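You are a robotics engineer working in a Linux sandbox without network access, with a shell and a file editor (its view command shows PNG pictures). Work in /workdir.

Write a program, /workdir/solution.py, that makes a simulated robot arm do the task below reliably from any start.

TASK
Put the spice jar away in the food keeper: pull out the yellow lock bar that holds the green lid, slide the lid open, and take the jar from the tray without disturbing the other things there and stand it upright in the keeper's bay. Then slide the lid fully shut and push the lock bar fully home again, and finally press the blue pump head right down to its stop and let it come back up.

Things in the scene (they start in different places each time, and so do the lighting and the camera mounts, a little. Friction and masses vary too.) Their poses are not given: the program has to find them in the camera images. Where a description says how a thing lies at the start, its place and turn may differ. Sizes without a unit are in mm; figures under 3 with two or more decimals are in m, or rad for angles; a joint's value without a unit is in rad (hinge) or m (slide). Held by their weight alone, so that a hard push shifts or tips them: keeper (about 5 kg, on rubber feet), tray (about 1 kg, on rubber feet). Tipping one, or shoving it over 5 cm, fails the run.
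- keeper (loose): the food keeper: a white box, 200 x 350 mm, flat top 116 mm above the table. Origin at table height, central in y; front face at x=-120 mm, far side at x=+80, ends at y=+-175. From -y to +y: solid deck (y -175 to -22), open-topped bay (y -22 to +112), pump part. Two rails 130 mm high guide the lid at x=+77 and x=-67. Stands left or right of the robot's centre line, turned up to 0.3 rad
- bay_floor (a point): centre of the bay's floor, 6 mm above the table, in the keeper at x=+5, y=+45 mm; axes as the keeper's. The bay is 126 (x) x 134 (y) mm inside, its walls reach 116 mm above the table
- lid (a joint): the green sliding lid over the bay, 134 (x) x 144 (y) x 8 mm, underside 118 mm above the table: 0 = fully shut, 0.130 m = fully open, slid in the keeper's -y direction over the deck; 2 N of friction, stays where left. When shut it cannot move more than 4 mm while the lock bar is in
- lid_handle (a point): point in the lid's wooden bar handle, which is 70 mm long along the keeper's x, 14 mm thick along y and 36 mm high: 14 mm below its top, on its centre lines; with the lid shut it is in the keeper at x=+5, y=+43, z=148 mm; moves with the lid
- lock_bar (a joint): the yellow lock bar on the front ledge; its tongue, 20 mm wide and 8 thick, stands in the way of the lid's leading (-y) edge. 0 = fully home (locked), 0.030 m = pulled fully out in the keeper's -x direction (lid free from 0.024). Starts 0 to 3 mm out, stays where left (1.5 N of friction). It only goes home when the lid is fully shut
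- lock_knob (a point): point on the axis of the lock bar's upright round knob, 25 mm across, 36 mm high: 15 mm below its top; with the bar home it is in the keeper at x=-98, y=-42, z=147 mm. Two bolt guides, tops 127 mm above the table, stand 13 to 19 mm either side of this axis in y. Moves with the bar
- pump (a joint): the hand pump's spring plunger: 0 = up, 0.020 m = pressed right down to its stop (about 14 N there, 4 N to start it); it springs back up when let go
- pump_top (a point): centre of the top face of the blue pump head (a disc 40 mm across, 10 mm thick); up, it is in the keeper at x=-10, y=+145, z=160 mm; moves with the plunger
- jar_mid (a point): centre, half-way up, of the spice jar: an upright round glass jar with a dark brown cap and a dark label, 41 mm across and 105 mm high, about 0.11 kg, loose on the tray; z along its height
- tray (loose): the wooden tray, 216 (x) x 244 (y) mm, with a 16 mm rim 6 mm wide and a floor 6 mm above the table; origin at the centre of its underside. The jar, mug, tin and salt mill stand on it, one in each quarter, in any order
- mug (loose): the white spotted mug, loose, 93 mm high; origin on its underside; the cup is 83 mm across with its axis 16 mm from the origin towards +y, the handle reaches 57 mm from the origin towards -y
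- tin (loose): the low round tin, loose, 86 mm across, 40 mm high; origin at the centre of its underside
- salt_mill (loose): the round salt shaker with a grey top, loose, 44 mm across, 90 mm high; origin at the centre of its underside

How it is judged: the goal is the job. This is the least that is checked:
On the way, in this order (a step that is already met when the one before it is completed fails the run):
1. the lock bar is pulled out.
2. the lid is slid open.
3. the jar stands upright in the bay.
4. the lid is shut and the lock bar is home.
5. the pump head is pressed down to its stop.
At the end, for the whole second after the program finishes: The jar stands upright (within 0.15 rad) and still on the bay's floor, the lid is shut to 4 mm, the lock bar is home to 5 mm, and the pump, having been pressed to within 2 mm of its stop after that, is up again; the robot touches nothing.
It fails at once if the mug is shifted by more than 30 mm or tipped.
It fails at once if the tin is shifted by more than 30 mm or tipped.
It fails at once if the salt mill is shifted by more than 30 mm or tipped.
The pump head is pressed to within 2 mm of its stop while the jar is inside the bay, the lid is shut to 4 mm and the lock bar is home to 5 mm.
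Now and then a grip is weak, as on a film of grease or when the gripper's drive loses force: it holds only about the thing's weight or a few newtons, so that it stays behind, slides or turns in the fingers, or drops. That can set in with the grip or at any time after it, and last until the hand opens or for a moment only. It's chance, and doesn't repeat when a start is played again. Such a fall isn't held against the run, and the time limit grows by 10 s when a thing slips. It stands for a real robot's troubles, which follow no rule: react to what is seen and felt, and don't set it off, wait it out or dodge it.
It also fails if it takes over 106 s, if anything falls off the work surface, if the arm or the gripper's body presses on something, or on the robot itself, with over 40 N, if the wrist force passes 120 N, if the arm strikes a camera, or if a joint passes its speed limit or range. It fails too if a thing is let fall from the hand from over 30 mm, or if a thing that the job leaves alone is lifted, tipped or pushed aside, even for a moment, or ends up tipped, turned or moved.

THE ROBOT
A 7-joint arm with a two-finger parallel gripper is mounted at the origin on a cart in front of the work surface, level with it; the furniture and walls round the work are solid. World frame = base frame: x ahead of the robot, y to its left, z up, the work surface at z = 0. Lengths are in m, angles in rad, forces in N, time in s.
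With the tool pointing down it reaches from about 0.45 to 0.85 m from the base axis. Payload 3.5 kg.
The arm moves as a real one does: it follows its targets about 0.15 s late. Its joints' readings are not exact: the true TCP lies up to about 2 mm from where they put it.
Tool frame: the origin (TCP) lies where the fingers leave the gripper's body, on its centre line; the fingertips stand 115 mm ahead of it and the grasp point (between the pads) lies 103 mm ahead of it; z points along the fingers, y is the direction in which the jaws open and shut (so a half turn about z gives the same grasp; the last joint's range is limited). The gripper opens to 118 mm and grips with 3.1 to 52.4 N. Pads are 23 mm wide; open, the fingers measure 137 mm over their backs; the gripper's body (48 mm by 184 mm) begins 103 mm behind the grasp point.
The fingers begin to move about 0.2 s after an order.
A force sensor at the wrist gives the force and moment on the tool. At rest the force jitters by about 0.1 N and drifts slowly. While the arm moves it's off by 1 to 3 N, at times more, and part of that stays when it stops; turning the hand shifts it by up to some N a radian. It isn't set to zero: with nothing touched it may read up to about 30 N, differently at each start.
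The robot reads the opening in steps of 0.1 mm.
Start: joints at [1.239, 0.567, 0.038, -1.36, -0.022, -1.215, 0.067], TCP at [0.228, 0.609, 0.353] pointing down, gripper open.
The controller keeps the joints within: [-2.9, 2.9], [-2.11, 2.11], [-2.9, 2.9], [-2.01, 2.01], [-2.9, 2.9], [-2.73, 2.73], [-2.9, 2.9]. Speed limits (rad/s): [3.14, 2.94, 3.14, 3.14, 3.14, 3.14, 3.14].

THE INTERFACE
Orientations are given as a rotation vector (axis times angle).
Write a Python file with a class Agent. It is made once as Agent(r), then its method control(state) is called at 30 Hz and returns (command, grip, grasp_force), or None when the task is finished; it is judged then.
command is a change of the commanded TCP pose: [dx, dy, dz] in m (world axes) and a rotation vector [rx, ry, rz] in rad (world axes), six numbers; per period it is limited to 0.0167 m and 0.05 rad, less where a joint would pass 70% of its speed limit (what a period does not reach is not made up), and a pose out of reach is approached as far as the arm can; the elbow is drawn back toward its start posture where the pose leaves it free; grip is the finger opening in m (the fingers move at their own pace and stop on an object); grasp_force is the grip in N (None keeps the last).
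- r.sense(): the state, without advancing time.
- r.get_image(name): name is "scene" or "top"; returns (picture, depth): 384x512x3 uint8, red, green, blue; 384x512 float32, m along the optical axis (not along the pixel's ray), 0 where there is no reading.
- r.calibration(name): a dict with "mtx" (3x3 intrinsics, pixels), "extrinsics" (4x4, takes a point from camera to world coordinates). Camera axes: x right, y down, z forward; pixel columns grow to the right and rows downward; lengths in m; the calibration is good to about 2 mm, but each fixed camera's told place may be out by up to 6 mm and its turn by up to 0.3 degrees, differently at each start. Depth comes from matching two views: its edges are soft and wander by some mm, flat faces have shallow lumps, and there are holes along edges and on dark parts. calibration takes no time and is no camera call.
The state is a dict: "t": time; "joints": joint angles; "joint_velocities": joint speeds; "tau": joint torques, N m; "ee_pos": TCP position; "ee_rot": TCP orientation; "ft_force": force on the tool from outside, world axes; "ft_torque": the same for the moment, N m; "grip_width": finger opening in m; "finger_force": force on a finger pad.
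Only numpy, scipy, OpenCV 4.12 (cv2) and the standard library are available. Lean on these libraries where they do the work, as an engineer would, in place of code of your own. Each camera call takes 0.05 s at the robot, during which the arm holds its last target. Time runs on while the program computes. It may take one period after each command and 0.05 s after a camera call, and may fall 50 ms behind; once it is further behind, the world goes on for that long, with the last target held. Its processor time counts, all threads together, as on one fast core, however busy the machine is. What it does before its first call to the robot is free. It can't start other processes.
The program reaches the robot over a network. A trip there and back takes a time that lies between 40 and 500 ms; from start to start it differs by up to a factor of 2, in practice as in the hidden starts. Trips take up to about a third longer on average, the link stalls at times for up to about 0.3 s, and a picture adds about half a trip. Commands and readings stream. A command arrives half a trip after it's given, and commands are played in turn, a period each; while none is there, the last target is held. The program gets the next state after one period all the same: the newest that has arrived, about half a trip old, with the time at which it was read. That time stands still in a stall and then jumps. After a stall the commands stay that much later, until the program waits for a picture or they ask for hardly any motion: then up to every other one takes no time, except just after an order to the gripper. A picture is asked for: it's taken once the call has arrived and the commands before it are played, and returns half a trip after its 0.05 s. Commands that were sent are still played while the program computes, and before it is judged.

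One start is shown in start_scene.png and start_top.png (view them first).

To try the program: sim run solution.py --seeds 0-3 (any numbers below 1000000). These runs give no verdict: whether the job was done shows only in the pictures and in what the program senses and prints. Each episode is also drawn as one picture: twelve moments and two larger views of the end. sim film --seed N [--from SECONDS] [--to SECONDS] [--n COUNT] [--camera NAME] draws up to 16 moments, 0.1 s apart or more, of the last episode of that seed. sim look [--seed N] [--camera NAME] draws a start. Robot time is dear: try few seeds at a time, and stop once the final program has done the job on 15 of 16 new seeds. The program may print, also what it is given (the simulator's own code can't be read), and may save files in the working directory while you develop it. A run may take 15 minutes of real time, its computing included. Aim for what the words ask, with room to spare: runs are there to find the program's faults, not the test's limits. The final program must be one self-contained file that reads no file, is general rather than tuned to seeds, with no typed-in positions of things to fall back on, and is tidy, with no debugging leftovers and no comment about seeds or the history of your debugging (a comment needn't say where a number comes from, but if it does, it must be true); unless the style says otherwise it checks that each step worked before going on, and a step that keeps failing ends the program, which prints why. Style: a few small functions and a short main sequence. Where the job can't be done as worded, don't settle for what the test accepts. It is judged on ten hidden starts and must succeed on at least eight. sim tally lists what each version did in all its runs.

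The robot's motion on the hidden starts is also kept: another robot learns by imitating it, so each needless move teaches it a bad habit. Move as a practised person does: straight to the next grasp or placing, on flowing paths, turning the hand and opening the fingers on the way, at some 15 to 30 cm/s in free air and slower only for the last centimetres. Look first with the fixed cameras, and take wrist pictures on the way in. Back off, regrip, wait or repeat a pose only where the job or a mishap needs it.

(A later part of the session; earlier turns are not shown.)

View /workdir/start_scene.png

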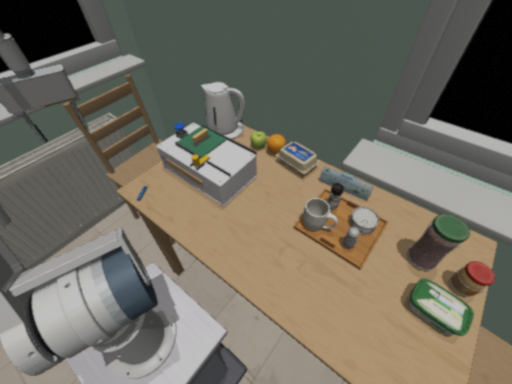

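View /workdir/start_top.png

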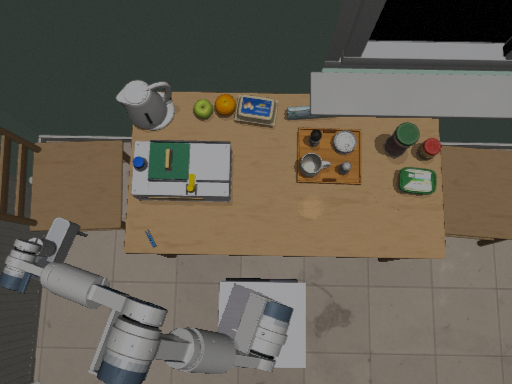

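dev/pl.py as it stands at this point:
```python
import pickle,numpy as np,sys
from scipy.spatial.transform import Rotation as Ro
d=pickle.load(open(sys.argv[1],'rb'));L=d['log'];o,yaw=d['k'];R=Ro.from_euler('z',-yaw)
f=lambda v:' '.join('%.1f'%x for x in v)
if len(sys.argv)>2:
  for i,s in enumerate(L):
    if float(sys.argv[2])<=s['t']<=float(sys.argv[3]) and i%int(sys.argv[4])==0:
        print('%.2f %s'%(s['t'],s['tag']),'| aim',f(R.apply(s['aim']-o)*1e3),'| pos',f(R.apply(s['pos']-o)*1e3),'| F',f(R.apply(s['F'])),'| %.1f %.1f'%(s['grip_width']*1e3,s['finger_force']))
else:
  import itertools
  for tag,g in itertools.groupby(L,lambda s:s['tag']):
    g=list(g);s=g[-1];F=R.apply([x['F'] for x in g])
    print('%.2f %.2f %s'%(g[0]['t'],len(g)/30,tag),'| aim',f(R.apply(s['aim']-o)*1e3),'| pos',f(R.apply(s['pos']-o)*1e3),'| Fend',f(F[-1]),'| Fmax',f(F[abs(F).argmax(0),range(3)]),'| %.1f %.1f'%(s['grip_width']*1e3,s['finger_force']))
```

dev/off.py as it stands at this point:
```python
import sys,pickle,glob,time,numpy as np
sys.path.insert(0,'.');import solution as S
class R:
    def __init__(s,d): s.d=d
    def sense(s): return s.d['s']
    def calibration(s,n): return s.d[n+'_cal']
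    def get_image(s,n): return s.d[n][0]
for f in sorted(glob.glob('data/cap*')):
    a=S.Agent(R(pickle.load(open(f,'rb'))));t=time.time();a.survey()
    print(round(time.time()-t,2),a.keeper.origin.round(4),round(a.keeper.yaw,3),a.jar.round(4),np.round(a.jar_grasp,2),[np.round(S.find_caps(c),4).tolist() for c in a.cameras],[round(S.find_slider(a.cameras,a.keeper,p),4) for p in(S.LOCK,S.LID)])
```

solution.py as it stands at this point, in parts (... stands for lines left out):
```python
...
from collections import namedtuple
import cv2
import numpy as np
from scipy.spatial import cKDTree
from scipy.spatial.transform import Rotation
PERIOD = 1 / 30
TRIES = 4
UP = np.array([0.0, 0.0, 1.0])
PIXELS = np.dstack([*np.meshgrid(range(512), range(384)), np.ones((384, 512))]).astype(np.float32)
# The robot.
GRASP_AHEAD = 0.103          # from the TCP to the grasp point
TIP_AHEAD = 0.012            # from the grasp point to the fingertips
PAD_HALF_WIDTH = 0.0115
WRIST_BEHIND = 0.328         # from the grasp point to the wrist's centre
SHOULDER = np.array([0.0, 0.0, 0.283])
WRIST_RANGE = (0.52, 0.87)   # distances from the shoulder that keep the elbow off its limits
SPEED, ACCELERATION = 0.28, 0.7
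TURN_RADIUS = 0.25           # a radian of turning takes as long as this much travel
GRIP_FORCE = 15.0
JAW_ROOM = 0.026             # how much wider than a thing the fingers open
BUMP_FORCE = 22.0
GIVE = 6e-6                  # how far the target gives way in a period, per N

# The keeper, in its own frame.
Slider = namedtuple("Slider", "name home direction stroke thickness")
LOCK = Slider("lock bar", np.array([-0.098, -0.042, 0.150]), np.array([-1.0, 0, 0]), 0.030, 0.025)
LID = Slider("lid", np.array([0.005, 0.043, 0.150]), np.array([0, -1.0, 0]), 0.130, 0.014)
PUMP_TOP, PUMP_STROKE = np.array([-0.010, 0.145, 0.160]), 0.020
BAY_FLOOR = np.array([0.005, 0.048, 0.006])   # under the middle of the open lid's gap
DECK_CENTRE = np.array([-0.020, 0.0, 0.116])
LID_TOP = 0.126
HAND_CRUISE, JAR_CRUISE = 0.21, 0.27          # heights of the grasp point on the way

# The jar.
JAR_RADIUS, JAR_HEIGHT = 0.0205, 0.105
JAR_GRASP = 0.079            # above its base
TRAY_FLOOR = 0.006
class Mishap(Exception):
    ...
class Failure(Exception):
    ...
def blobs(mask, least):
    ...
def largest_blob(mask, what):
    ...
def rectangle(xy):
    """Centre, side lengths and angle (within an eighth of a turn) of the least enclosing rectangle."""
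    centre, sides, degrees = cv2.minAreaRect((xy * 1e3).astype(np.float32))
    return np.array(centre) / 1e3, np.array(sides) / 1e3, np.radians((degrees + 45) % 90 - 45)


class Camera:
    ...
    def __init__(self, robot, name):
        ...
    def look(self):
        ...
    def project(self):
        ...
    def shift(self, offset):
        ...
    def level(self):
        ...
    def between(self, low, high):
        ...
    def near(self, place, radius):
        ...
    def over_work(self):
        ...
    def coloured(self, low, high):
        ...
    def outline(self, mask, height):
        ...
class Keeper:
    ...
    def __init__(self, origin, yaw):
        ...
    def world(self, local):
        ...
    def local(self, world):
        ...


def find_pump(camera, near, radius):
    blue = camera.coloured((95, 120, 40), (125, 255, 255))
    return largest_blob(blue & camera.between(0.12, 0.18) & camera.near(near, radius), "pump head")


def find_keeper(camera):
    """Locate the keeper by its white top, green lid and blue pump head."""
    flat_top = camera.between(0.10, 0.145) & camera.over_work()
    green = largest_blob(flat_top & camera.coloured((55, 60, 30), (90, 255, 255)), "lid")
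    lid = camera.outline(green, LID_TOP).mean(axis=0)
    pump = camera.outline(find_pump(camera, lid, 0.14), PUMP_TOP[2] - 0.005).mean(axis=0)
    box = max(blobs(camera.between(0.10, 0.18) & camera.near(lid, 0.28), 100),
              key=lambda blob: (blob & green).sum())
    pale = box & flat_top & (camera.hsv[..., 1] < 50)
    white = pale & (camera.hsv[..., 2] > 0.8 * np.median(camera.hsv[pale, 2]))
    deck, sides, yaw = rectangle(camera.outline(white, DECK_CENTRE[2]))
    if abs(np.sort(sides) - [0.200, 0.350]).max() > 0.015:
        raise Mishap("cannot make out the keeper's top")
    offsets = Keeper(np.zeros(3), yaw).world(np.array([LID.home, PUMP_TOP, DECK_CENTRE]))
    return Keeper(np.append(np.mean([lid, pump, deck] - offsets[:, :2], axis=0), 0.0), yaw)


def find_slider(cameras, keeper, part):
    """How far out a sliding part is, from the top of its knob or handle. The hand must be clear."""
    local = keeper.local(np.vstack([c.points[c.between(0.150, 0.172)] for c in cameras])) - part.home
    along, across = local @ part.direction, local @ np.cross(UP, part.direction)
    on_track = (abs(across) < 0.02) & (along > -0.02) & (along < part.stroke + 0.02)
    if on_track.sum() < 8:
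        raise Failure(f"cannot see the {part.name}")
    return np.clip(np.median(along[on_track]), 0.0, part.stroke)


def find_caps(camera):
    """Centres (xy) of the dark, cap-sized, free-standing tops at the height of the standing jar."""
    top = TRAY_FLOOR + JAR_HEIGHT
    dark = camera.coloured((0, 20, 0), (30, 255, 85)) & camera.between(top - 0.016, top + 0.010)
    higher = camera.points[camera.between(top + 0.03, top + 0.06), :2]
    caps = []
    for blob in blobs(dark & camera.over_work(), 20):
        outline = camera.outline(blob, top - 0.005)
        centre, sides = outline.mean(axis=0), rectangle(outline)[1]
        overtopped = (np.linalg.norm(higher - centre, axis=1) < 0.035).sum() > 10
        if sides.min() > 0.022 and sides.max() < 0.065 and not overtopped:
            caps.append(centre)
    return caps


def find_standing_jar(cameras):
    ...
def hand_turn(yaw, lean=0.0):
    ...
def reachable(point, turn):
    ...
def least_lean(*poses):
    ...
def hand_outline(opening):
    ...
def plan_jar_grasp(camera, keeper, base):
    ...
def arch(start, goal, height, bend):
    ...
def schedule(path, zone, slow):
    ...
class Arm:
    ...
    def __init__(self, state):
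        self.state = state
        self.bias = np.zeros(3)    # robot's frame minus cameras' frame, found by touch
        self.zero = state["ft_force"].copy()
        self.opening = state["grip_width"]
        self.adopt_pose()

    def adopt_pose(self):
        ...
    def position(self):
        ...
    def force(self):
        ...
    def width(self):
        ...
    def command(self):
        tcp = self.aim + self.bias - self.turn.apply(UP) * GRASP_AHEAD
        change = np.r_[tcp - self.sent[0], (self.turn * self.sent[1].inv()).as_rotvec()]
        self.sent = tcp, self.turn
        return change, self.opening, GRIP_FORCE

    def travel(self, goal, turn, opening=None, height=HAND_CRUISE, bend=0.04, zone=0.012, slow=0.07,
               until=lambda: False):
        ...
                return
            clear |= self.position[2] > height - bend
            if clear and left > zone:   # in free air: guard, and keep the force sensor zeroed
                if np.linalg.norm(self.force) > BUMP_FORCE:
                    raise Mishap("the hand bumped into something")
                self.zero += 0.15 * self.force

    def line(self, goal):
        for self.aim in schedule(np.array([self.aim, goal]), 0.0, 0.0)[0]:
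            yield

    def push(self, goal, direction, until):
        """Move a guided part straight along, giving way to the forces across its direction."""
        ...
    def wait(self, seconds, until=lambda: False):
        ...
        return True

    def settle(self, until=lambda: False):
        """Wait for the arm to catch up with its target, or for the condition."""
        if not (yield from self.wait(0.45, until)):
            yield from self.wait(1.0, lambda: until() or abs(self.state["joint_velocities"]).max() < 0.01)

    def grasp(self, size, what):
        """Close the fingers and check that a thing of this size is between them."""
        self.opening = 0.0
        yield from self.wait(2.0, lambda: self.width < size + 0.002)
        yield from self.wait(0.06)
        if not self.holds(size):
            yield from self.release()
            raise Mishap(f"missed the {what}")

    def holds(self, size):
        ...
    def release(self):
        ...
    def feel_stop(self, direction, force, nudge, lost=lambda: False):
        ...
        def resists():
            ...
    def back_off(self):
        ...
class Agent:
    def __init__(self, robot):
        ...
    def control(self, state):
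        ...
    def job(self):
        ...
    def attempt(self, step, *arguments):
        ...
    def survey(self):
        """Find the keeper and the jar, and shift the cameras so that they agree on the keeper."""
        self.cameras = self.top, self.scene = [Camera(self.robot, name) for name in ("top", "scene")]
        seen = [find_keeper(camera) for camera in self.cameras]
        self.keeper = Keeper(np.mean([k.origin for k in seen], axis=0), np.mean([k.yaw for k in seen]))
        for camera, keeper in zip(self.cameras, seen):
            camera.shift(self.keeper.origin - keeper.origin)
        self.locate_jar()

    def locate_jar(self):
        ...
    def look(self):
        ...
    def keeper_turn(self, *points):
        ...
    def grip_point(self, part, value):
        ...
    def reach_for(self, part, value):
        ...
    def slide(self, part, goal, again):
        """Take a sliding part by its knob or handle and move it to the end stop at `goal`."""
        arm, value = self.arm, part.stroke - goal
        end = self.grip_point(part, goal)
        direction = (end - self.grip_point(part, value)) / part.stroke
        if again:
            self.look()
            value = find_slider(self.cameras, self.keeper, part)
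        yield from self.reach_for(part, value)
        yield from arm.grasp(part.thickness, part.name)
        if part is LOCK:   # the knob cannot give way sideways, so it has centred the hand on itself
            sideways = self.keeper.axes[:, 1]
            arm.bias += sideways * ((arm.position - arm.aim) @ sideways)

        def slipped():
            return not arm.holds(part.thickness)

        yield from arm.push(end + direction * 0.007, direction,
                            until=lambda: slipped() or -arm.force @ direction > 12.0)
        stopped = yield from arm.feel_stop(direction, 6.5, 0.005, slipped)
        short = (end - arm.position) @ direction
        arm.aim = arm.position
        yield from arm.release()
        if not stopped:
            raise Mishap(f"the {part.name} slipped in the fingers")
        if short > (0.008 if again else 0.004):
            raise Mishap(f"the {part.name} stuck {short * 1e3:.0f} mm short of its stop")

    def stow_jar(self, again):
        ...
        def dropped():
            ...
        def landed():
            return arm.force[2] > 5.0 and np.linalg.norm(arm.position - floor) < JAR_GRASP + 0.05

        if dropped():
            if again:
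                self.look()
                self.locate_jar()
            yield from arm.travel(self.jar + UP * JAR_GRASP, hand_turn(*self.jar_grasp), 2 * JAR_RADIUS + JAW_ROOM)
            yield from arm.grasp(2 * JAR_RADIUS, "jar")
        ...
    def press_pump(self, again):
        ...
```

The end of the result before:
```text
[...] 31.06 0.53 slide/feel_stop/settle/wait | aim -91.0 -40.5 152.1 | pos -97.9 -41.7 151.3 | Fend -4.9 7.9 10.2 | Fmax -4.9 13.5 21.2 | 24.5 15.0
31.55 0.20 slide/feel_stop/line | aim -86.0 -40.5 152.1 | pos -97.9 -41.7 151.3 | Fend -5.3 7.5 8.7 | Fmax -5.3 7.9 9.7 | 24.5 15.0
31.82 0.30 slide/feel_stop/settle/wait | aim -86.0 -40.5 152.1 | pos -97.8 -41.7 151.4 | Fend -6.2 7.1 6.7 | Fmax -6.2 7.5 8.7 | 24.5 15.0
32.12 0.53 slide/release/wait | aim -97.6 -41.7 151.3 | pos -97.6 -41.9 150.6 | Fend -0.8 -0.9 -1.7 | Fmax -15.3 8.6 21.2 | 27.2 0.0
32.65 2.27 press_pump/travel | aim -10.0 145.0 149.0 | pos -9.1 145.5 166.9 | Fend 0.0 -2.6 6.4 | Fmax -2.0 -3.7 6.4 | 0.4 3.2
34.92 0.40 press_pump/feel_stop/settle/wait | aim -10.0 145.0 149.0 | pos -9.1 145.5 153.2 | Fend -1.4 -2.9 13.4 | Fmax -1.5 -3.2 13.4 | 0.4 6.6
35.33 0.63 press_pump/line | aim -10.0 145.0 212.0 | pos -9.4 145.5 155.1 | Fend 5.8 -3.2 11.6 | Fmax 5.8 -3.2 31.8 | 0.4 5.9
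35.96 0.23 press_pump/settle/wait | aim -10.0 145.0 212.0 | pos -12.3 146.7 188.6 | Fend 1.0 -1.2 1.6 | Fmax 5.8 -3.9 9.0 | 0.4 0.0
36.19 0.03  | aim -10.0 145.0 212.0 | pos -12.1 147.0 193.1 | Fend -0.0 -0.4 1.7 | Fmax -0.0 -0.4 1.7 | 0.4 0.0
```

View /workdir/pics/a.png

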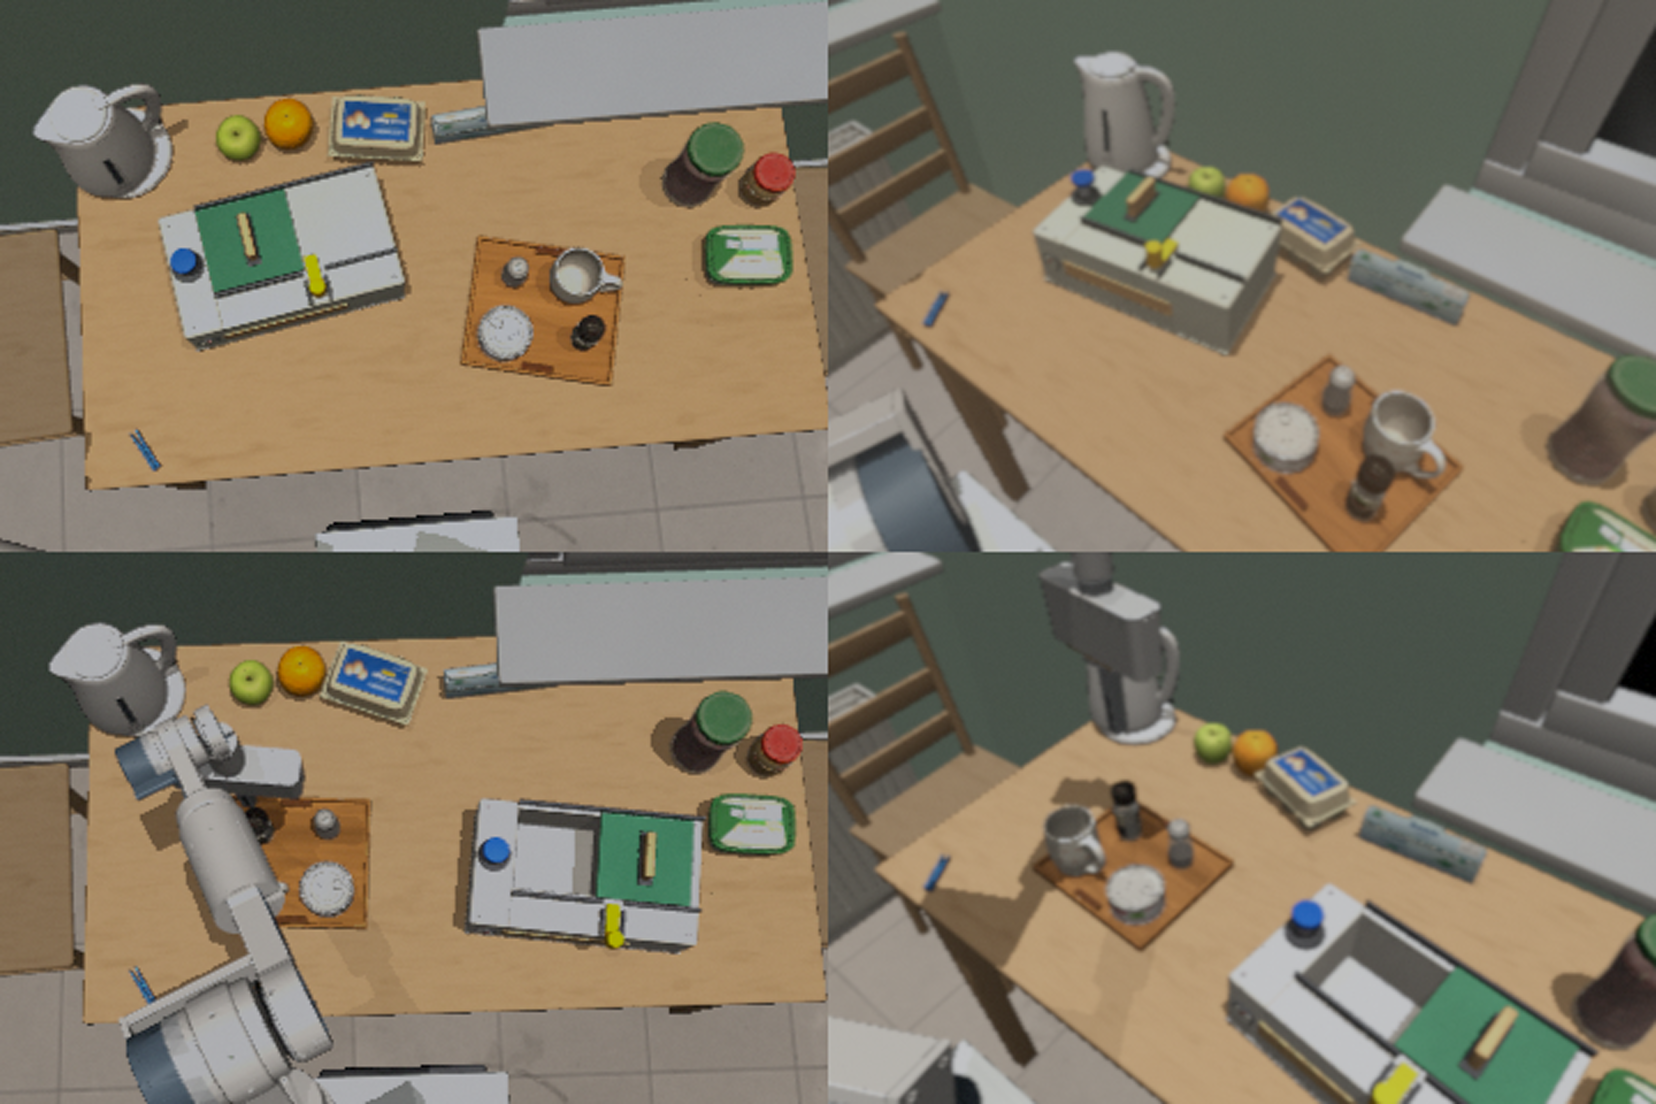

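```bash
cd /workdir; python3 dev/pl.py data/run_18400057.pkl 19.4 23.6 3 | cut -d'|' -f1,3-; python3 dev/pl.py data/run_18462578.pkl 20.6 23.8 3; python3 dev/pl.py data/run_18462578.pkl 25.0 28.4 3; cat > dev/yaw.py <<'E'
import sys,pickle,glob,numpy as np
sys.path.insert(0,'.');import solution as S
np.set_printoptions(precision=1,suppress=True,linewidth=200)
class R:
    def __init__(s,f):
        d=pickle.load(open(f,'rb'));s.d=d
        if 'pics' in d: s.cal=d['cal'];s.im={n:x for n,t,x in d['pics'][:2]};s.st=d['log'][0]
        else: s.cal={n:d[n+'_cal'] for n in('top','scene')};s.im={n:d[n][0] for n in s.cal};s.st=d['s']
    def sense(s): return s.st
    def calibration(s,n): return s.cal[n]
    def get_image(s,n): return s.im[n]
if __name__=='__main__':
  for f in sorted(glob.glob('data/cap*')+glob.glob('data/run*')):
    r=R(f);out=[]
    for n in('top','scene'):
        c=S.Camera(r,n);ft=c.between(.10,.145)&c.over_work()
        g=S.largest_blob(ft&c.coloured((55,60,30),(90,255,255)),'');lid=c.outline(g,.126).mean(0)
        box=max(S.blobs(c.between(.1,.18)&c.near(lid,.28),100),key=lambda b:(b&g).sum())
        m=np.median(c.hsv[box&ft&~g],0);w=box&ft&(c.hsv[...,1]<m[1]+30)&(c.hsv[...,2]>.85*m[2])
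        a=S.rectangle(c.points[box,:2]);b=S.rectangle(c.outline(w,.116));e=S.rectangle(c.outline(g,.126))
        out+=[np.array([a[2],b[2],e[2]])*1e3,np.sort(a[1])*1e3,np.sort(b[1])*1e3,m[1:]]
    print(f[-12:],*out)
E
python3 dev/yaw.py
```

```text
19.44 stow_jar/grasp/wait | pos 8.0 519.1 87.1 | F -1.0 0.4 2.1 | 40.4 15.0
19.55 stow_jar/travel | pos 8.0 519.1 87.0 | F -0.4 1.1 5.1 | 40.4 15.0
19.62 stow_jar/travel | pos 8.0 519.1 87.0 | F -0.3 1.6 7.0 | 40.4 15.0
19.76 stow_jar/travel | pos 7.7 519.0 86.6 | F -0.7 0.6 0.1 | 40.7 4.9
19.85 stow_jar/travel | pos 7.7 518.9 86.6 | F -0.5 0.7 -0.0 | 40.7 4.9
19.95 stow_jar/travel | pos 4.2 516.5 90.0 | F -1.1 -0.6 -2.7 | 40.7 4.9
20.04 stow_jar/travel | pos 3.9 516.3 103.3 | F -0.7 -0.2 -1.0 | 40.4 15.0
20.14 stow_jar/travel | pos 4.9 517.3 125.1 | F -0.9 -0.3 -2.1 | 40.4 15.0
20.22 stow_jar/travel | pos 5.0 517.6 144.4 | F -0.8 0.1 -1.6 | 40.4 15.0
20.35 stow_jar/travel | pos 5.3 518.3 181.2 | F 0.8 -0.6 -0.8 | 40.4 15.0
20.44 stow_jar/travel | pos 5.3 518.6 204.6 | F -1.1 0.5 -0.5 | 40.4 15.0
20.55 stow_jar/travel | pos 6.9 514.7 226.8 | F -1.0 0.9 0.2 | 40.4 15.0
20.66 stow_jar/travel | pos 11.4 504.0 243.7 | F -0.5 -0.9 -0.2 | 40.4 15.0
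20.74 stow_jar/travel | pos 16.9 490.7 253.9 | F -0.1 -0.5 -1.3 | 40.4 15.0
20.86 stow_jar/travel | pos 27.1 463.2 263.6 | F 1.0 0.7 1.5 | 40.4 15.0
20.95 stow_jar/travel | pos 35.2 438.4 267.5 | F 0.8 -0.4 1.4 | 40.4 15.0
21.05 stow_jar/travel | pos 44.2 412.0 270.3 | F -0.7 0.3 0.9 | 40.4 15.0
21.12 stow_jar/travel | pos 49.1 394.1 271.6 | F 1.1 1.1 0.1 | 40.4 15.0
21.25 stow_jar/travel | pos 54.1 356.8 271.7 | F 0.7 0.9 1.2 | 40.4 15.0
21.35 stow_jar/travel | pos 56.2 328.7 271.7 | F 0.8 1.9 0.3 | 40.4 15.0
21.46 stow_jar/travel | pos 57.5 298.4 271.7 | F -0.4 -1.0 -1.9 | 40.4 15.0
21.55 stow_jar/travel | pos 57.6 272.7 271.7 | F -1.8 -0.6 -0.2 | 40.4 15.0
21.65 stow_jar/travel | pos 56.4 244.7 271.7 | F -0.2 -0.9 -0.3 | 40.4 15.0
21.75 stow_jar/travel | pos 53.7 216.8 271.8 | F 0.8 -1.4 0.3 | 40.4 15.0
21.85 stow_jar/travel | pos 49.7 189.1 271.8 | F 1.1 -0.0 -0.7 | 40.4 15.0
21.95 stow_jar/travel | pos 44.3 161.7 271.8 | F 0.4 -1.1 -0.9 | 40.4 15.0
22.05 stow_jar/travel | pos 37.6 134.5 271.1 | F -0.7 -0.0 0.6 | 40.4 15.0
22.15 stow_jar/travel | pos 29.7 108.1 267.7 | F 0.2 0.2 0.4 | 40.4 15.0
22.25 stow_jar/travel | pos 21.7 85.2 261.7 | F -0.6 -0.3 1.3 | 40.4 15.0
22.35 stow_jar/travel | pos 15.2 68.3 251.8 | F -1.2 0.2 0.8 | 40.4 15.0
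22.45 stow_jar/travel | pos 10.9 57.7 236.1 | F -1.1 -0.4 -0.4 | 40.4 15.0
22.55 stow_jar/travel | pos 8.6 51.6 215.2 | F 0.4 -2.0 -0.2 | 40.4 15.0
22.65 stow_jar/travel | pos 7.5 48.8 189.6 | F 0.5 0.7 0.4 | 40.4 15.0
22.73 stow_jar/travel | pos 6.7 47.2 166.8 | F -0.4 0.9 -0.3 | 40.4 15.0
22.86 stow_jar/travel | pos 6.3 47.3 135.4 | F -0.8 0.1 -1.6 | 40.4 15.0
22.95 stow_jar/travel | pos 6.1 47.4 118.3 | F -0.8 1.1 -2.2 | 40.4 15.0
23.02 stow_jar/travel | pos 6.1 47.4 109.5 | F 0.4 0.2 -1.9 | 40.4 15.0
23.13 stow_jar/travel | pos 6.3 48.0 99.7 | F -0.9 -0.2 -1.1 | 40.4 15.0
23.23 stow_jar/feel_stop/settle/wait | pos 6.3 48.1 94.5 | F -0.6 -0.2 -0.6 | 40.4 15.0
23.36 stow_jar/release/wait | pos 6.8 47.7 90.1 | F -0.4 2.0 29.7 | 40.4 15.0
23.45 stow_jar/release/wait | pos 6.9 47.6 89.6 | F -2.1 3.7 30.3 | 40.4 15.0
23.56 stow_jar/release/wait | pos 7.1 47.5 89.4 | F -3.2 4.0 31.3 | 40.4 15.0
20.64 stow_jar/reach_for/travel | aim 5.0 -87.0 151.6 | pos 1.8 -76.3 197.9 | F 0.1 -1.8 0.5 | 40.0 0.0
20.74 slide/grasp/wait | aim 5.0 -87.0 150.0 | pos 3.6 -85.1 184.9 | F -1.8 -0.9 0.0 | 40.0 0.0
21.24 slide/grasp/wait | aim 5.0 -87.0 150.0 | pos 5.9 -87.1 151.5 | F -0.9 -0.6 -0.6 | 40.0 0.0
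21.32 slide/grasp/wait | aim 5.0 -87.0 150.0 | pos 5.7 -87.1 151.4 | F -1.0 -0.7 -0.5 | 40.0 0.0
21.39 slide/grasp/wait | aim 5.0 -87.0 150.0 | pos 5.7 -87.1 151.3 | F -1.1 -0.6 -0.2 | 40.0 0.0
21.54 slide/grasp/wait | aim 5.0 -87.0 150.0 | pos 5.6 -86.9 151.1 | F -1.1 -0.5 -0.5 | 40.0 0.0
21.62 slide/grasp/wait | aim 5.0 -87.0 150.0 | pos 5.7 -86.7 150.9 | F -1.1 -0.3 -0.4 | 38.4 0.0
21.75 slide/grasp/wait | aim 5.0 -87.0 150.0 | pos 5.8 -86.4 150.6 | F -1.0 -0.5 -0.3 | 14.8 0.0
21.84 slide/push | aim 5.0 -86.0 150.0 | pos 5.8 -86.4 150.5 | F -2.0 2.3 6.3 | 14.0 15.0
21.95 slide/push | aim 4.9 -80.7 150.2 | pos 5.9 -86.4 150.4 | F -3.5 4.1 13.8 | 14.0 15.0
22.04 slide/push | aim 4.8 -67.9 150.5 | pos 5.9 -86.4 150.3 | F -5.2 6.4 19.0 | 14.0 15.0
22.14 slide/push | aim 4.7 -48.1 150.9 | pos 5.9 -86.5 150.3 | F -7.1 9.2 23.6 | 14.0 15.0
22.23 slide/push | aim 4.6 -21.7 151.5 | pos 5.8 -86.4 150.1 | F -2.8 4.3 30.4 | 14.0 15.0
22.33 slide/push | aim 4.7 4.1 151.9 | pos 5.8 -86.1 150.2 | F 1.0 -3.8 24.2 | 14.0 15.0
22.44 slide/push | aim 4.7 23.0 152.4 | pos 5.7 -76.4 150.2 | F 1.7 -5.0 25.3 | 14.0 15.0
22.54 slide/push | aim 4.7 34.8 152.9 | pos 5.7 -57.5 150.1 | F -3.1 -3.9 26.7 | 14.0 15.0
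22.63 slide/push | aim 4.6 40.3 153.2 | pos 5.5 -35.3 150.2 | F -3.0 -3.9 17.5 | 14.0 15.0
22.75 slide/push | aim 4.6 44.3 153.4 | pos 5.2 -5.3 150.3 | F -2.1 -4.3 7.5 | 14.0 15.0
22.82 slide/push | aim 4.5 47.8 153.5 | pos 5.0 11.0 150.4 | F -2.3 -2.8 3.2 | 14.0 15.0
22.93 slide/push | aim 4.5 49.8 153.4 | pos 4.9 28.3 150.4 | F -1.5 -1.2 -8.9 | 14.0 15.0
23.03 slide/feel_stop/settle/wait | aim 4.5 50.0 153.3 | pos 4.7 37.8 150.6 | F 1.7 -3.1 -21.0 | 14.0 15.0
23.15 slide/release/wait | aim 4.5 44.0 150.9 | pos 4.5 44.0 150.9 | F 1.4 -11.4 -29.0 | 14.0 15.0
23.24 slide/release/wait | aim 4.5 44.0 150.9 | pos 4.0 45.7 151.7 | F 0.5 -10.3 -29.6 | 14.0 15.0
23.33 slide/release/wait | aim 4.5 44.0 150.9 | pos 3.6 47.9 151.8 | F -0.1 -9.7 -27.9 | 14.0 15.0
23.45 slide/release/wait | aim 4.5 44.0 150.9 | pos 3.5 48.8 151.7 | F -0.4 -8.7 -26.6 | 14.0 15.0
23.52 slide/release/wait | aim 4.5 44.0 150.9 | pos 3.4 48.7 151.7 | F 3.1 -2.3 -24.3 | 14.0 15.0
23.65 slide/reach_for/travel | aim 4.5 44.0 153.1 | pos 3.3 47.8 152.0 | F -1.1 -1.0 0.2 | 25.0 0.0
23.71 slide/reach_for/travel | aim 4.5 44.0 160.7 | pos 3.7 47.1 152.3 | F -0.9 -0.6 -0.3 | 35.0 0.0
25.02 slide/reach_for/travel | aim -128.0 -42.0 151.9 | pos -113.6 -37.3 197.8 | F -1.2 -0.5 0.8 | 51.0 0.0
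25.14 slide/grasp/wait | aim -128.0 -42.0 150.0 | pos -124.1 -41.2 183.5 | F -1.1 0.6 1.0 | 51.0 0.0
25.25 slide/grasp/wait | aim -128.0 -42.0 150.0 | pos -127.5 -42.5 170.0 | F -0.8 -1.1 -0.7 | 51.0 0.0
25.34 slide/grasp/wait | aim -128.0 -42.0 150.0 | pos -128.1 -42.7 161.2 | F -0.5 -1.0 -0.1 | 51.0 0.0
25.45 slide/grasp/wait | aim -128.0 -42.0 150.0 | pos -128.3 -42.8 154.4 | F -0.2 -0.7 1.3 | 51.0 0.0
25.52 slide/grasp/wait | aim -128.0 -42.0 150.0 | pos -128.1 -42.4 152.0 | F -0.3 -0.7 0.1 | 51.0 0.0
25.61 slide/grasp/wait | aim -128.0 -42.0 150.0 | pos -127.8 -42.3 151.2 | F -0.3 -0.9 0.8 | 50.7 0.0
25.74 slide/grasp/wait | aim -128.0 -42.0 150.0 | pos -127.9 -40.6 150.8 | F -0.1 25.1 17.7 | 27.8 13.2
25.84 slide/push | aim -127.1 -41.9 150.1 | pos -128.2 -42.0 150.4 | F 4.4 14.3 23.5 | 24.7 15.0
25.95 slide/push | aim -121.7 -41.7 150.6 | pos -128.3 -42.0 150.4 | F 4.7 14.4 23.5 | 24.7 15.0
26.02 slide/push | aim -110.0 -41.4 151.0 | pos -128.3 -42.0 150.4 | F 4.6 14.3 23.5 | 24.7 15.0
26.07 slide/push | aim -102.5 -41.1 151.4 | pos -128.3 -42.0 150.4 | F 4.6 14.3 23.6 | 24.7 15.0
26.25 slide/push | aim -98.5 -40.9 151.8 | pos -127.7 -41.7 150.5 | F -1.8 5.6 22.0 | 24.7 15.0
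26.32 slide/push | aim -94.5 -40.9 152.2 | pos -127.2 -41.4 150.5 | F -1.4 -1.3 18.3 | 24.7 15.0
26.43 slide/push | aim -91.9 -41.0 152.4 | pos -126.5 -41.3 150.7 | F -2.7 -2.5 12.3 | 24.7 15.0
26.51 slide/feel_stop/settle/wait | aim -91.0 -40.9 152.6 | pos -122.7 -41.5 150.8 | F -2.7 4.6 9.4 | 24.7 15.0
26.63 slide/feel_stop/settle/wait | aim -91.0 -40.9 152.6 | pos -114.6 -41.4 150.8 | F -1.9 6.5 8.9 | 24.7 15.0
26.75 slide/feel_stop/settle/wait | aim -91.0 -40.9 152.6 | pos -108.4 -41.3 150.9 | F -2.6 5.3 1.7 | 24.7 15.0
26.82 slide/feel_stop/settle/wait | aim -91.0 -40.9 152.6 | pos -105.4 -41.2 151.0 | F -2.1 4.6 -0.2 | 24.7 15.0
26.94 slide/feel_stop/settle/wait | aim -91.0 -40.9 152.6 | pos -101.9 -41.2 151.0 | F -2.1 4.8 -1.6 | 24.7 15.0
27.05 slide/feel_stop/line | aim -90.4 -40.9 152.6 | pos -100.6 -41.1 151.0 | F -1.9 4.5 -2.9 | 24.7 15.0
27.14 slide/feel_stop/line | aim -86.7 -40.9 152.6 | pos -100.4 -41.1 151.0 | F -2.1 4.6 -3.7 | 24.7 15.0
27.25 slide/feel_stop/settle/wait | aim -86.0 -40.9 152.6 | pos -100.3 -41.1 151.0 | F -2.2 4.6 -3.9 | 24.7 15.0
27.33 slide/feel_stop/settle/wait | aim -86.0 -40.9 152.6 | pos -100.3 -41.2 151.1 | F -2.3 4.8 -4.4 | 24.7 15.0
27.40 slide/feel_stop/settle/wait | aim -86.0 -40.9 152.6 | pos -99.6 -41.1 151.1 | F -1.9 4.0 -4.4 | 24.7 15.0
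27.53 slide/release/wait | aim -97.5 -41.0 151.0 | pos -97.5 -41.0 151.0 | F -7.6 1.2 -2.3 | 24.7 15.0
27.64 slide/release/wait | aim -97.5 -41.0 151.0 | pos -97.4 -41.0 151.1 | F -8.9 1.7 -1.1 | 24.7 15.0
27.74 slide/release/wait | aim -97.5 -41.0 151.0 | pos -97.4 -41.0 151.1 | F -8.7 1.8 -1.9 | 24.7 15.0
27.82 slide/release/wait | aim -97.5 -41.0 151.0 | pos -97.4 -41.0 151.1 | F -8.7 1.8 -2.0 | 24.7 15.0
27.93 slide/release/wait | aim -97.5 -41.0 151.0 | pos -97.9 -41.0 150.6 | F -1.8 2.5 17.5 | 24.7 15.0
28.04 press_pump/travel | aim -97.5 -41.0 153.2 | pos -98.1 -41.4 149.7 | F -0.8 -0.9 0.3 | 35.6 0.0
28.14 press_pump/travel | aim -97.5 -41.0 160.8 | pos -98.5 -41.0 149.8 | F -0.6 -0.8 0.4 | 48.7 0.0
28.24 press_pump/travel | aim -97.5 -41.0 175.9 | pos -98.3 -41.2 150.6 | F -0.7 -0.7 0.2 | 50.4 0.0
28.35 press_pump/travel | aim -96.2 -39.3 190.4 | pos -98.1 -41.3 151.6 | F -0.3 -0.7 0.3 | 50.7 0.0
17137657.pkl [50.9 46.5 62.6] [209.  351.3] [197.5 349.2] [  9. 184.] [56.5 44.3 48.5] [228.4 353.1] [197.6 345.4] [ 10. 179.]
17137999.pkl [267.  253.2 267. ] [203.9 347. ] [197.4 346.4] [ 13. 191.] [269.2 268.2 271.2] [224.5 353.7] [197.3 347.2] [ 20. 193.]
17138568.pkl [-249.  -254.6 -249.8] [207.5 352. ] [197.3 348. ] [ 12. 191.] [-248.5 -244.5 -260.7] [214.6 405. ] [197.  344.4] [  8. 189.]
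17139136.pkl [-284.5 -297.3 -293. ] [206.9 352.5] [195.9 347.4] [ 11. 191.] [-298.7 -294.9 -314.6] [218.3 369.6] [196.7 345.8] [ 10. 183.]
17152543.pkl [-126.8 -134.5 -135.4] [207.2 353.8] [197.  348.7] [  6. 175.] [-128.3 -128.5 -127.7] [222.5 355.4] [198.1 347.1] [  4. 192.]
17152596.pkl [-253.3 -260.2 -255.5] [208.2 351.9] [196.5 347.8] [  3. 176.] [-258.4 -251.7 -230.1] [213.6 363. ] [195.9 346.1] [  4. 174.]
18365951.pkl [-253.3 -260.2 -255.5] [208.2 351.9] [196.5 347.8] [  3. 176.] [-242.2 -251.7 -276.5] [213.6 385. ] [195.7 343.7] [  4. 174.]
18388889.pkl [-71.8 -71.3 -75.5] [211.7 351.1] [194.7 348.8] [  5. 155.] [-78.4 -78.8 -76.4] [220.9 371.3] [197.1 345.5] [  6. 181.]
18396850.pkl [161.3 170.6 169.7] [209.2 349.1] [195.9 349.4] [  6. 178.] [205.1 174.3 172.1] [235.9 377.2] [200.7 346. ] [ 21. 181.]
18400057.pkl [-126.8 -134.5 -135.4] [207.2 353.8] [197.  348.7] [  6. 175.] [-122.1 -127.7 -127.7] [223.5 353.2] [198.  345.5] [  4. 192.]
18406254.pkl [-160.8 -163.2 -157.1] [208.7 350.4] [195.9 347.8] [  3. 161.] [-168.1 -167.1 -159.7] [225.  354.3] [195.4 346.7] [  7. 194.]
18462578.pkl [169.9 148.2 165.5] [207.2 355.2] [197.2 350.5] [  3. 178.] [166.7 166.3 162.9] [221.7 355.7] [199.5 348.3] [  1. 197.]
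```

```bash
cd /workdir; python3 - <<'E'
s=open('solution.py').read()
def rep(a,b):
    global s
    assert s.count(a)==1,a
    s=s.replace(a,b)
a=s.index("    def line(self");b=s.index("    def wait(")
s=s[:a]+'''    def line(self, goal, zone=0.0, until=lambda: False):
        """Move straight, without turning, the last `zone` of the way slowly."""
        for self.aim in schedule(np.array([self.aim, goal]), zone, CONTACT_SPEED)[0]:
            yield
            if until():
                return

'''+s[b:]
rep("GIVE = 6e-6                  # how far the target gives way in a period, per N\n","")
rep("GRIP_FORCE = 15.0\n","SLIDER_GRIP, JAR_GRIP = 10.0, 15.0\n")
rep("SPEED, ACCELERATION = 0.28, 0.7","SPEED, APPROACH_SPEED, CONTACT_SPEED, ACCELERATION = 0.28, 0.07, 0.04, 0.7")
rep("slow=0.07","slow=APPROACH_SPEED");s=s.replace("slow=0.04","slow=CONTACT_SPEED")
rep("self.opening = state[\"grip_width\"]","self.opening, self.squeeze = state[\"grip_width\"], SLIDER_GRIP")
rep("self.opening, GRIP_FORCE","self.opening, self.squeeze")
rep("def grasp(self, size, what):","def grasp(self, size, squeeze, what):")
rep('''        self.opening = 0.0
''','''        self.opening, self.squeeze = 0.0, squeeze
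''')
rep("arm.grasp(part.thickness, part.name)","arm.grasp(part.thickness, SLIDER_GRIP, part.name)")
rep('arm.grasp(2 * JAR_RADIUS, "jar")','arm.grasp(2 * JAR_RADIUS, JAR_GRIP, "jar")')
rep("arm.push(end + direction * 0.007, direction,","arm.line(end + direction * 0.006, zone=0.012,")
rep("DECK_CENTRE = np.array([-0.020, 0.0, 0.116])","DECK_CENTRE, DECK_SIZE = np.array([-0.020, 0.0, 0.116]), np.array([0.200, 0.350])")
a=s.index("def find_keeper");b=s.index("def find_slider")
s=s[:a]+'''def see_keeper(camera):
    """The centres (xy) of the green lid and the blue pump head, and two readings of the keeper's yaw."""
    flat_top = camera.between(0.10, 0.145) & camera.over_work()
    green = largest_blob(flat_top & camera.coloured((55, 60, 30), (90, 255, 255)), "lid")
    lid = camera.outline(green, LID_TOP)
    centre = lid.mean(axis=0)
    pump = camera.outline(find_pump(camera, centre, 0.14), PUMP_TOP[2] - 0.005).mean(axis=0)
    box = max(blobs(flat_top & camera.near(centre, 0.28), 15), key=lambda blob: (blob & green).sum())
    _, saturation, value = np.median(camera.hsv[box & ~green], axis=0)
    white = box & camera.coloured((0, 0, 0.85 * value), (180, saturation + 30, 255))
    return np.array([centre, pump]), [rectangle(lid)[1], rectangle(camera.outline(white, DECK_CENTRE[2]))[1]]


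def find_keeper(cameras):
    """Average the cameras' views of the keeper, and shift the cameras so that they agree on it."""
    centres, yaws = zip(*map(see_keeper, cameras))
    yaw = np.median(yaws)
    origins = np.array(centres) - Keeper(np.zeros(3), yaw).world(np.array([LID.home, PUMP_TOP]))[:, :2]
    origin = origins.mean(axis=(0, 1))
    if abs(origins - origin).max() > 0.02:
        raise Failure("the cameras disagree on where the keeper is")
    for camera, own in zip(cameras, origins.mean(axis=1)):
        camera.shift(np.append(origin - own, 0.0))
    return Keeper(np.append(origin, 0.0), yaw)


'''+s[b:]
rep('''    """Centre, side lengths and angle (within an eighth of a turn) of the least enclosing rectangle."""
    centre, sides, degrees''','''    """Side lengths and angle (within an eighth of a turn) of the least enclosing rectangle."""
    _, sides, degrees''')
rep("return np.array(centre) / 1e3, np.array(sides)","return np.array(sides)")
rep("rectangle(outline)[1]","rectangle(outline)[0]")
a=s.index("        seen = [find_keeper");b=s.index("        self.locate_jar()\n\n    def locate")
s=s[:a]+"        self.keeper = find_keeper(self.cameras)\n"+s[b:]
rep('"""Find the keeper and the jar, and shift the cameras so that they agree on the keeper."""\n        ','')
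open('solution.py','w').write(s)
E
cat > dev/off.py <<'E'
import sys,glob,time,numpy as np
sys.path[:0]=['.','dev'];import solution as S
from yaw import R
for f in sorted(glob.glob('data/cap*')+glob.glob('data/run*')):
    a=S.Agent(R(f));t=time.time();a.survey()
    print(f[-12:],round(time.time()-t,2),a.keeper.origin.round(4),round(a.keeper.yaw,3),[(np.array(S.find_caps(c))*1e3).round(1).tolist() for c in a.cameras],[round(1e3*float(S.find_slider(a.cameras,a.keeper,p)),1) for p in(S.LOCK,S.LID)])
E
python3 dev/off.py
cat > dev/drop.txt <<'E'

_B=Agent
class Agent(_B):
    dropat=None;tdrop=None
    def job(s):
        s.survey(); s.home=(s.arm.aim.copy(),s.arm.turn)
        yield from s.attempt(s.slide, LOCK, LOCK.stroke)
        yield from s.attempt(s.slide, LID, LID.stroke)
        a=s.arm;floor=s.keeper.world(BAY_FLOOR)
        share=[.02,.3,.55,.75,.9,.98][int(s.keeper.origin[0]*1e5)%6]
        yield from a.travel(s.jar + UP * JAR_GRASP, hand_turn(*s.jar_grasp), .067)
        yield from a.grasp(.041,15,'jar')
        L=np.linalg.norm((floor-s.jar)[:2])
        def u():
            if np.linalg.norm((a.aim-s.jar)[:2])>share*L and a.opening==0: a.opening=.055;s.tdrop=a.state['t']
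            return s.tdrop is not None and a.state['t']>s.tdrop+.4 or a.aim[2]<.2 and s.tdrop is not None
        yield from a.travel(floor+UP*.085,hand_turn(s.keeper.yaw,s.jar_grasp[1]),height=JAR_CRUISE,bend=.07,until=u)
        print('share',share)
        yield from a.back_off(); s.look()
        yield from a.travel(*s.home,height=.26)
        s.look()
E
cat solution.py dev/wrap.txt dev/drop.txt > dev/run.py; mv data/run_* old/; sim run dev/run.py --seeds 10-15 | grep -v drawn
```

```text
17137657.pkl 0.15 [ 0.6 -0.1  0. ] 0.049 [[[427.3, 185.2]], [[427.7, 181.1]]] [3.1, 0.0]
17137999.pkl 0.15 [ 0.5 -0.1  0. ] 0.268 [[[561.5, 140.0]], [[567.6, 139.8]]] [2.6, 1.4]
17138568.pkl 0.13 [0.5 0.2 0. ] -0.252 [[[602.1, -289.1]], [[603.4, -287.1]]] [0.4, 4.2]
17139136.pkl 0.81 [0.6 0.1 0. ] -0.296 [[[522.3, -289.4]], [[521.8, -289.5]]] [0.8, 2.6]
17152543.pkl 1.74 [ 0.5 -0.3  0. ] -0.131 [[[550.4, 229.3]], [[549.1, 231.5]]] [2.7, 0.7]
17152596.pkl 1.89 [0.5 0.3 0. ] -0.254 [[[531.8, -62.3]], [[533.5, -64.1]]] [0.7, 2.2]
18365951.pkl 0.18 [0.5 0.3 0. ] -0.258 [[[532.0, -62.2]], [[533.2, -64.3]]] [1.0, 2.1]
18388889.pkl 0.15 [0.6 0.3 0. ] -0.076 [[[474.1, -239.3]], [[475.5, -236.5]]] [2.4, 2.9]
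18396850.pkl 0.17 [0.6 0.2 0. ] 0.171 [[[419.2, -292.6]], [[419.9, -295.5]]] [4.7, 2.8]
18400057.pkl 0.11 [ 0.5 -0.3  0. ] -0.131 [[[550.3, 229.3]], [[548.7, 232.2]]] [2.8, 0.8]
18406254.pkl 0.12 [ 0.5 -0.2  0. ] -0.161 [[[552.2, 207.9]], [[551.8, 205.8]]] [2.5, 0.9]
18462578.pkl 0.1 [ 0.4 -0.3  0. ] 0.164 [[[448.9, 57.8]], [[451.8, 58.8]]] [2.1, 0.0]
seed 10: ran (23.07 s, 0.38 s of it while the program computed)
  peaks (forces smoothed over 0.04 s; joint_speed as a share of its limit): {'wrist_N': 22.99, 'joint_speed': 0.21}
  printed:
    share 0.98
    /workdir/data/run_18859034.pkl keeper (array([0.514, 0.16 , 0.   ]), np.float64(-0.22)) jar [ 0.455 -0.242  0.006] [-0.14  0.  ] bias [0.8 3.7 0. ] q4 -1.88
seed 11: ran (22.59 s, 0.09 s of it while the program computed)
  peaks (forces smoothed over 0.04 s; joint_speed as a share of its limit): {'wrist_N': 23.81, 'joint_speed': 0.18}
  printed:
    share 0.3
    /workdir/data/run_18860587.pkl keeper (array([0.455, 0.298, 0.   ]), np.float64(-0.29)) jar [ 0.505 -0.339  0.006] [-0.42  0.  ] bias [1.2 4.1 0. ] q4 -1.9
seed 12: ran (26.83 s, 0.33 s of it while the program computed)
  peaks (forces smoothed over 0.04 s; joint_speed as a share of its limit): {'wrist_N': 22.26, 'joint_speed': 0.2}
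  printed:
    share 0.75
    /workdir/data/run_18868823.pkl keeper (array([ 0.513, -0.262,  0.   ]), np.float64(-0.2)) jar [0.543 0.052 0.006] [-0.25  0.  ] bias [0.3 1.7 0. ] q4 -1.88
seed 13: ran (25.52 s, 0.16 s of it while the program computed)
  peaks (forces smoothed over 0.04 s; joint_speed as a share of its limit): {'wrist_N': 24.86, 'joint_speed': 0.21}
  printed:
    share 0.55
    /workdir/data/run_18860954.pkl keeper (array([ 0.466, -0.284,  0.   ]), np.float64(-0.15)) jar [0.517 0.067 0.006] [-0.22  0.  ] bias [0.  0.2 0. ] q4 -1.89
seed 14: ran (24.31 s, 0.32 s of it while the program computed)
  peaks (forces smoothed over 0.04 s; joint_speed as a share of its limit): {'wrist_N': 23.7, 'joint_speed': 0.21}
  printed:
    share 0.02
    /workdir/data/run_18908374.pkl keeper (array([ 0.478, -0.269,  0.   ]), np.float64(0.22)) jar [0.466 0.203 0.006] [0.24 0.  ] bias [ 1.1 -5.2  0. ] q4 -1.93
seed 15: ran (25.72 s, 0.08 s of it while the program computed)
  peaks (forces smoothed over 0.04 s; joint_speed as a share of its limit): {'wrist_N': 23.56, 'joint_speed': 0.18}
  printed:
    share 0.9
    /workdir/data/run_18922429.pkl keeper (array([0.556, 0.195, 0.   ]), np.float64(-0.28)) jar [ 0.54  -0.375  0.006] [-0.43  0.  ] bias [0.9 3.1 0. ] q4 -1.89
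6 run
```

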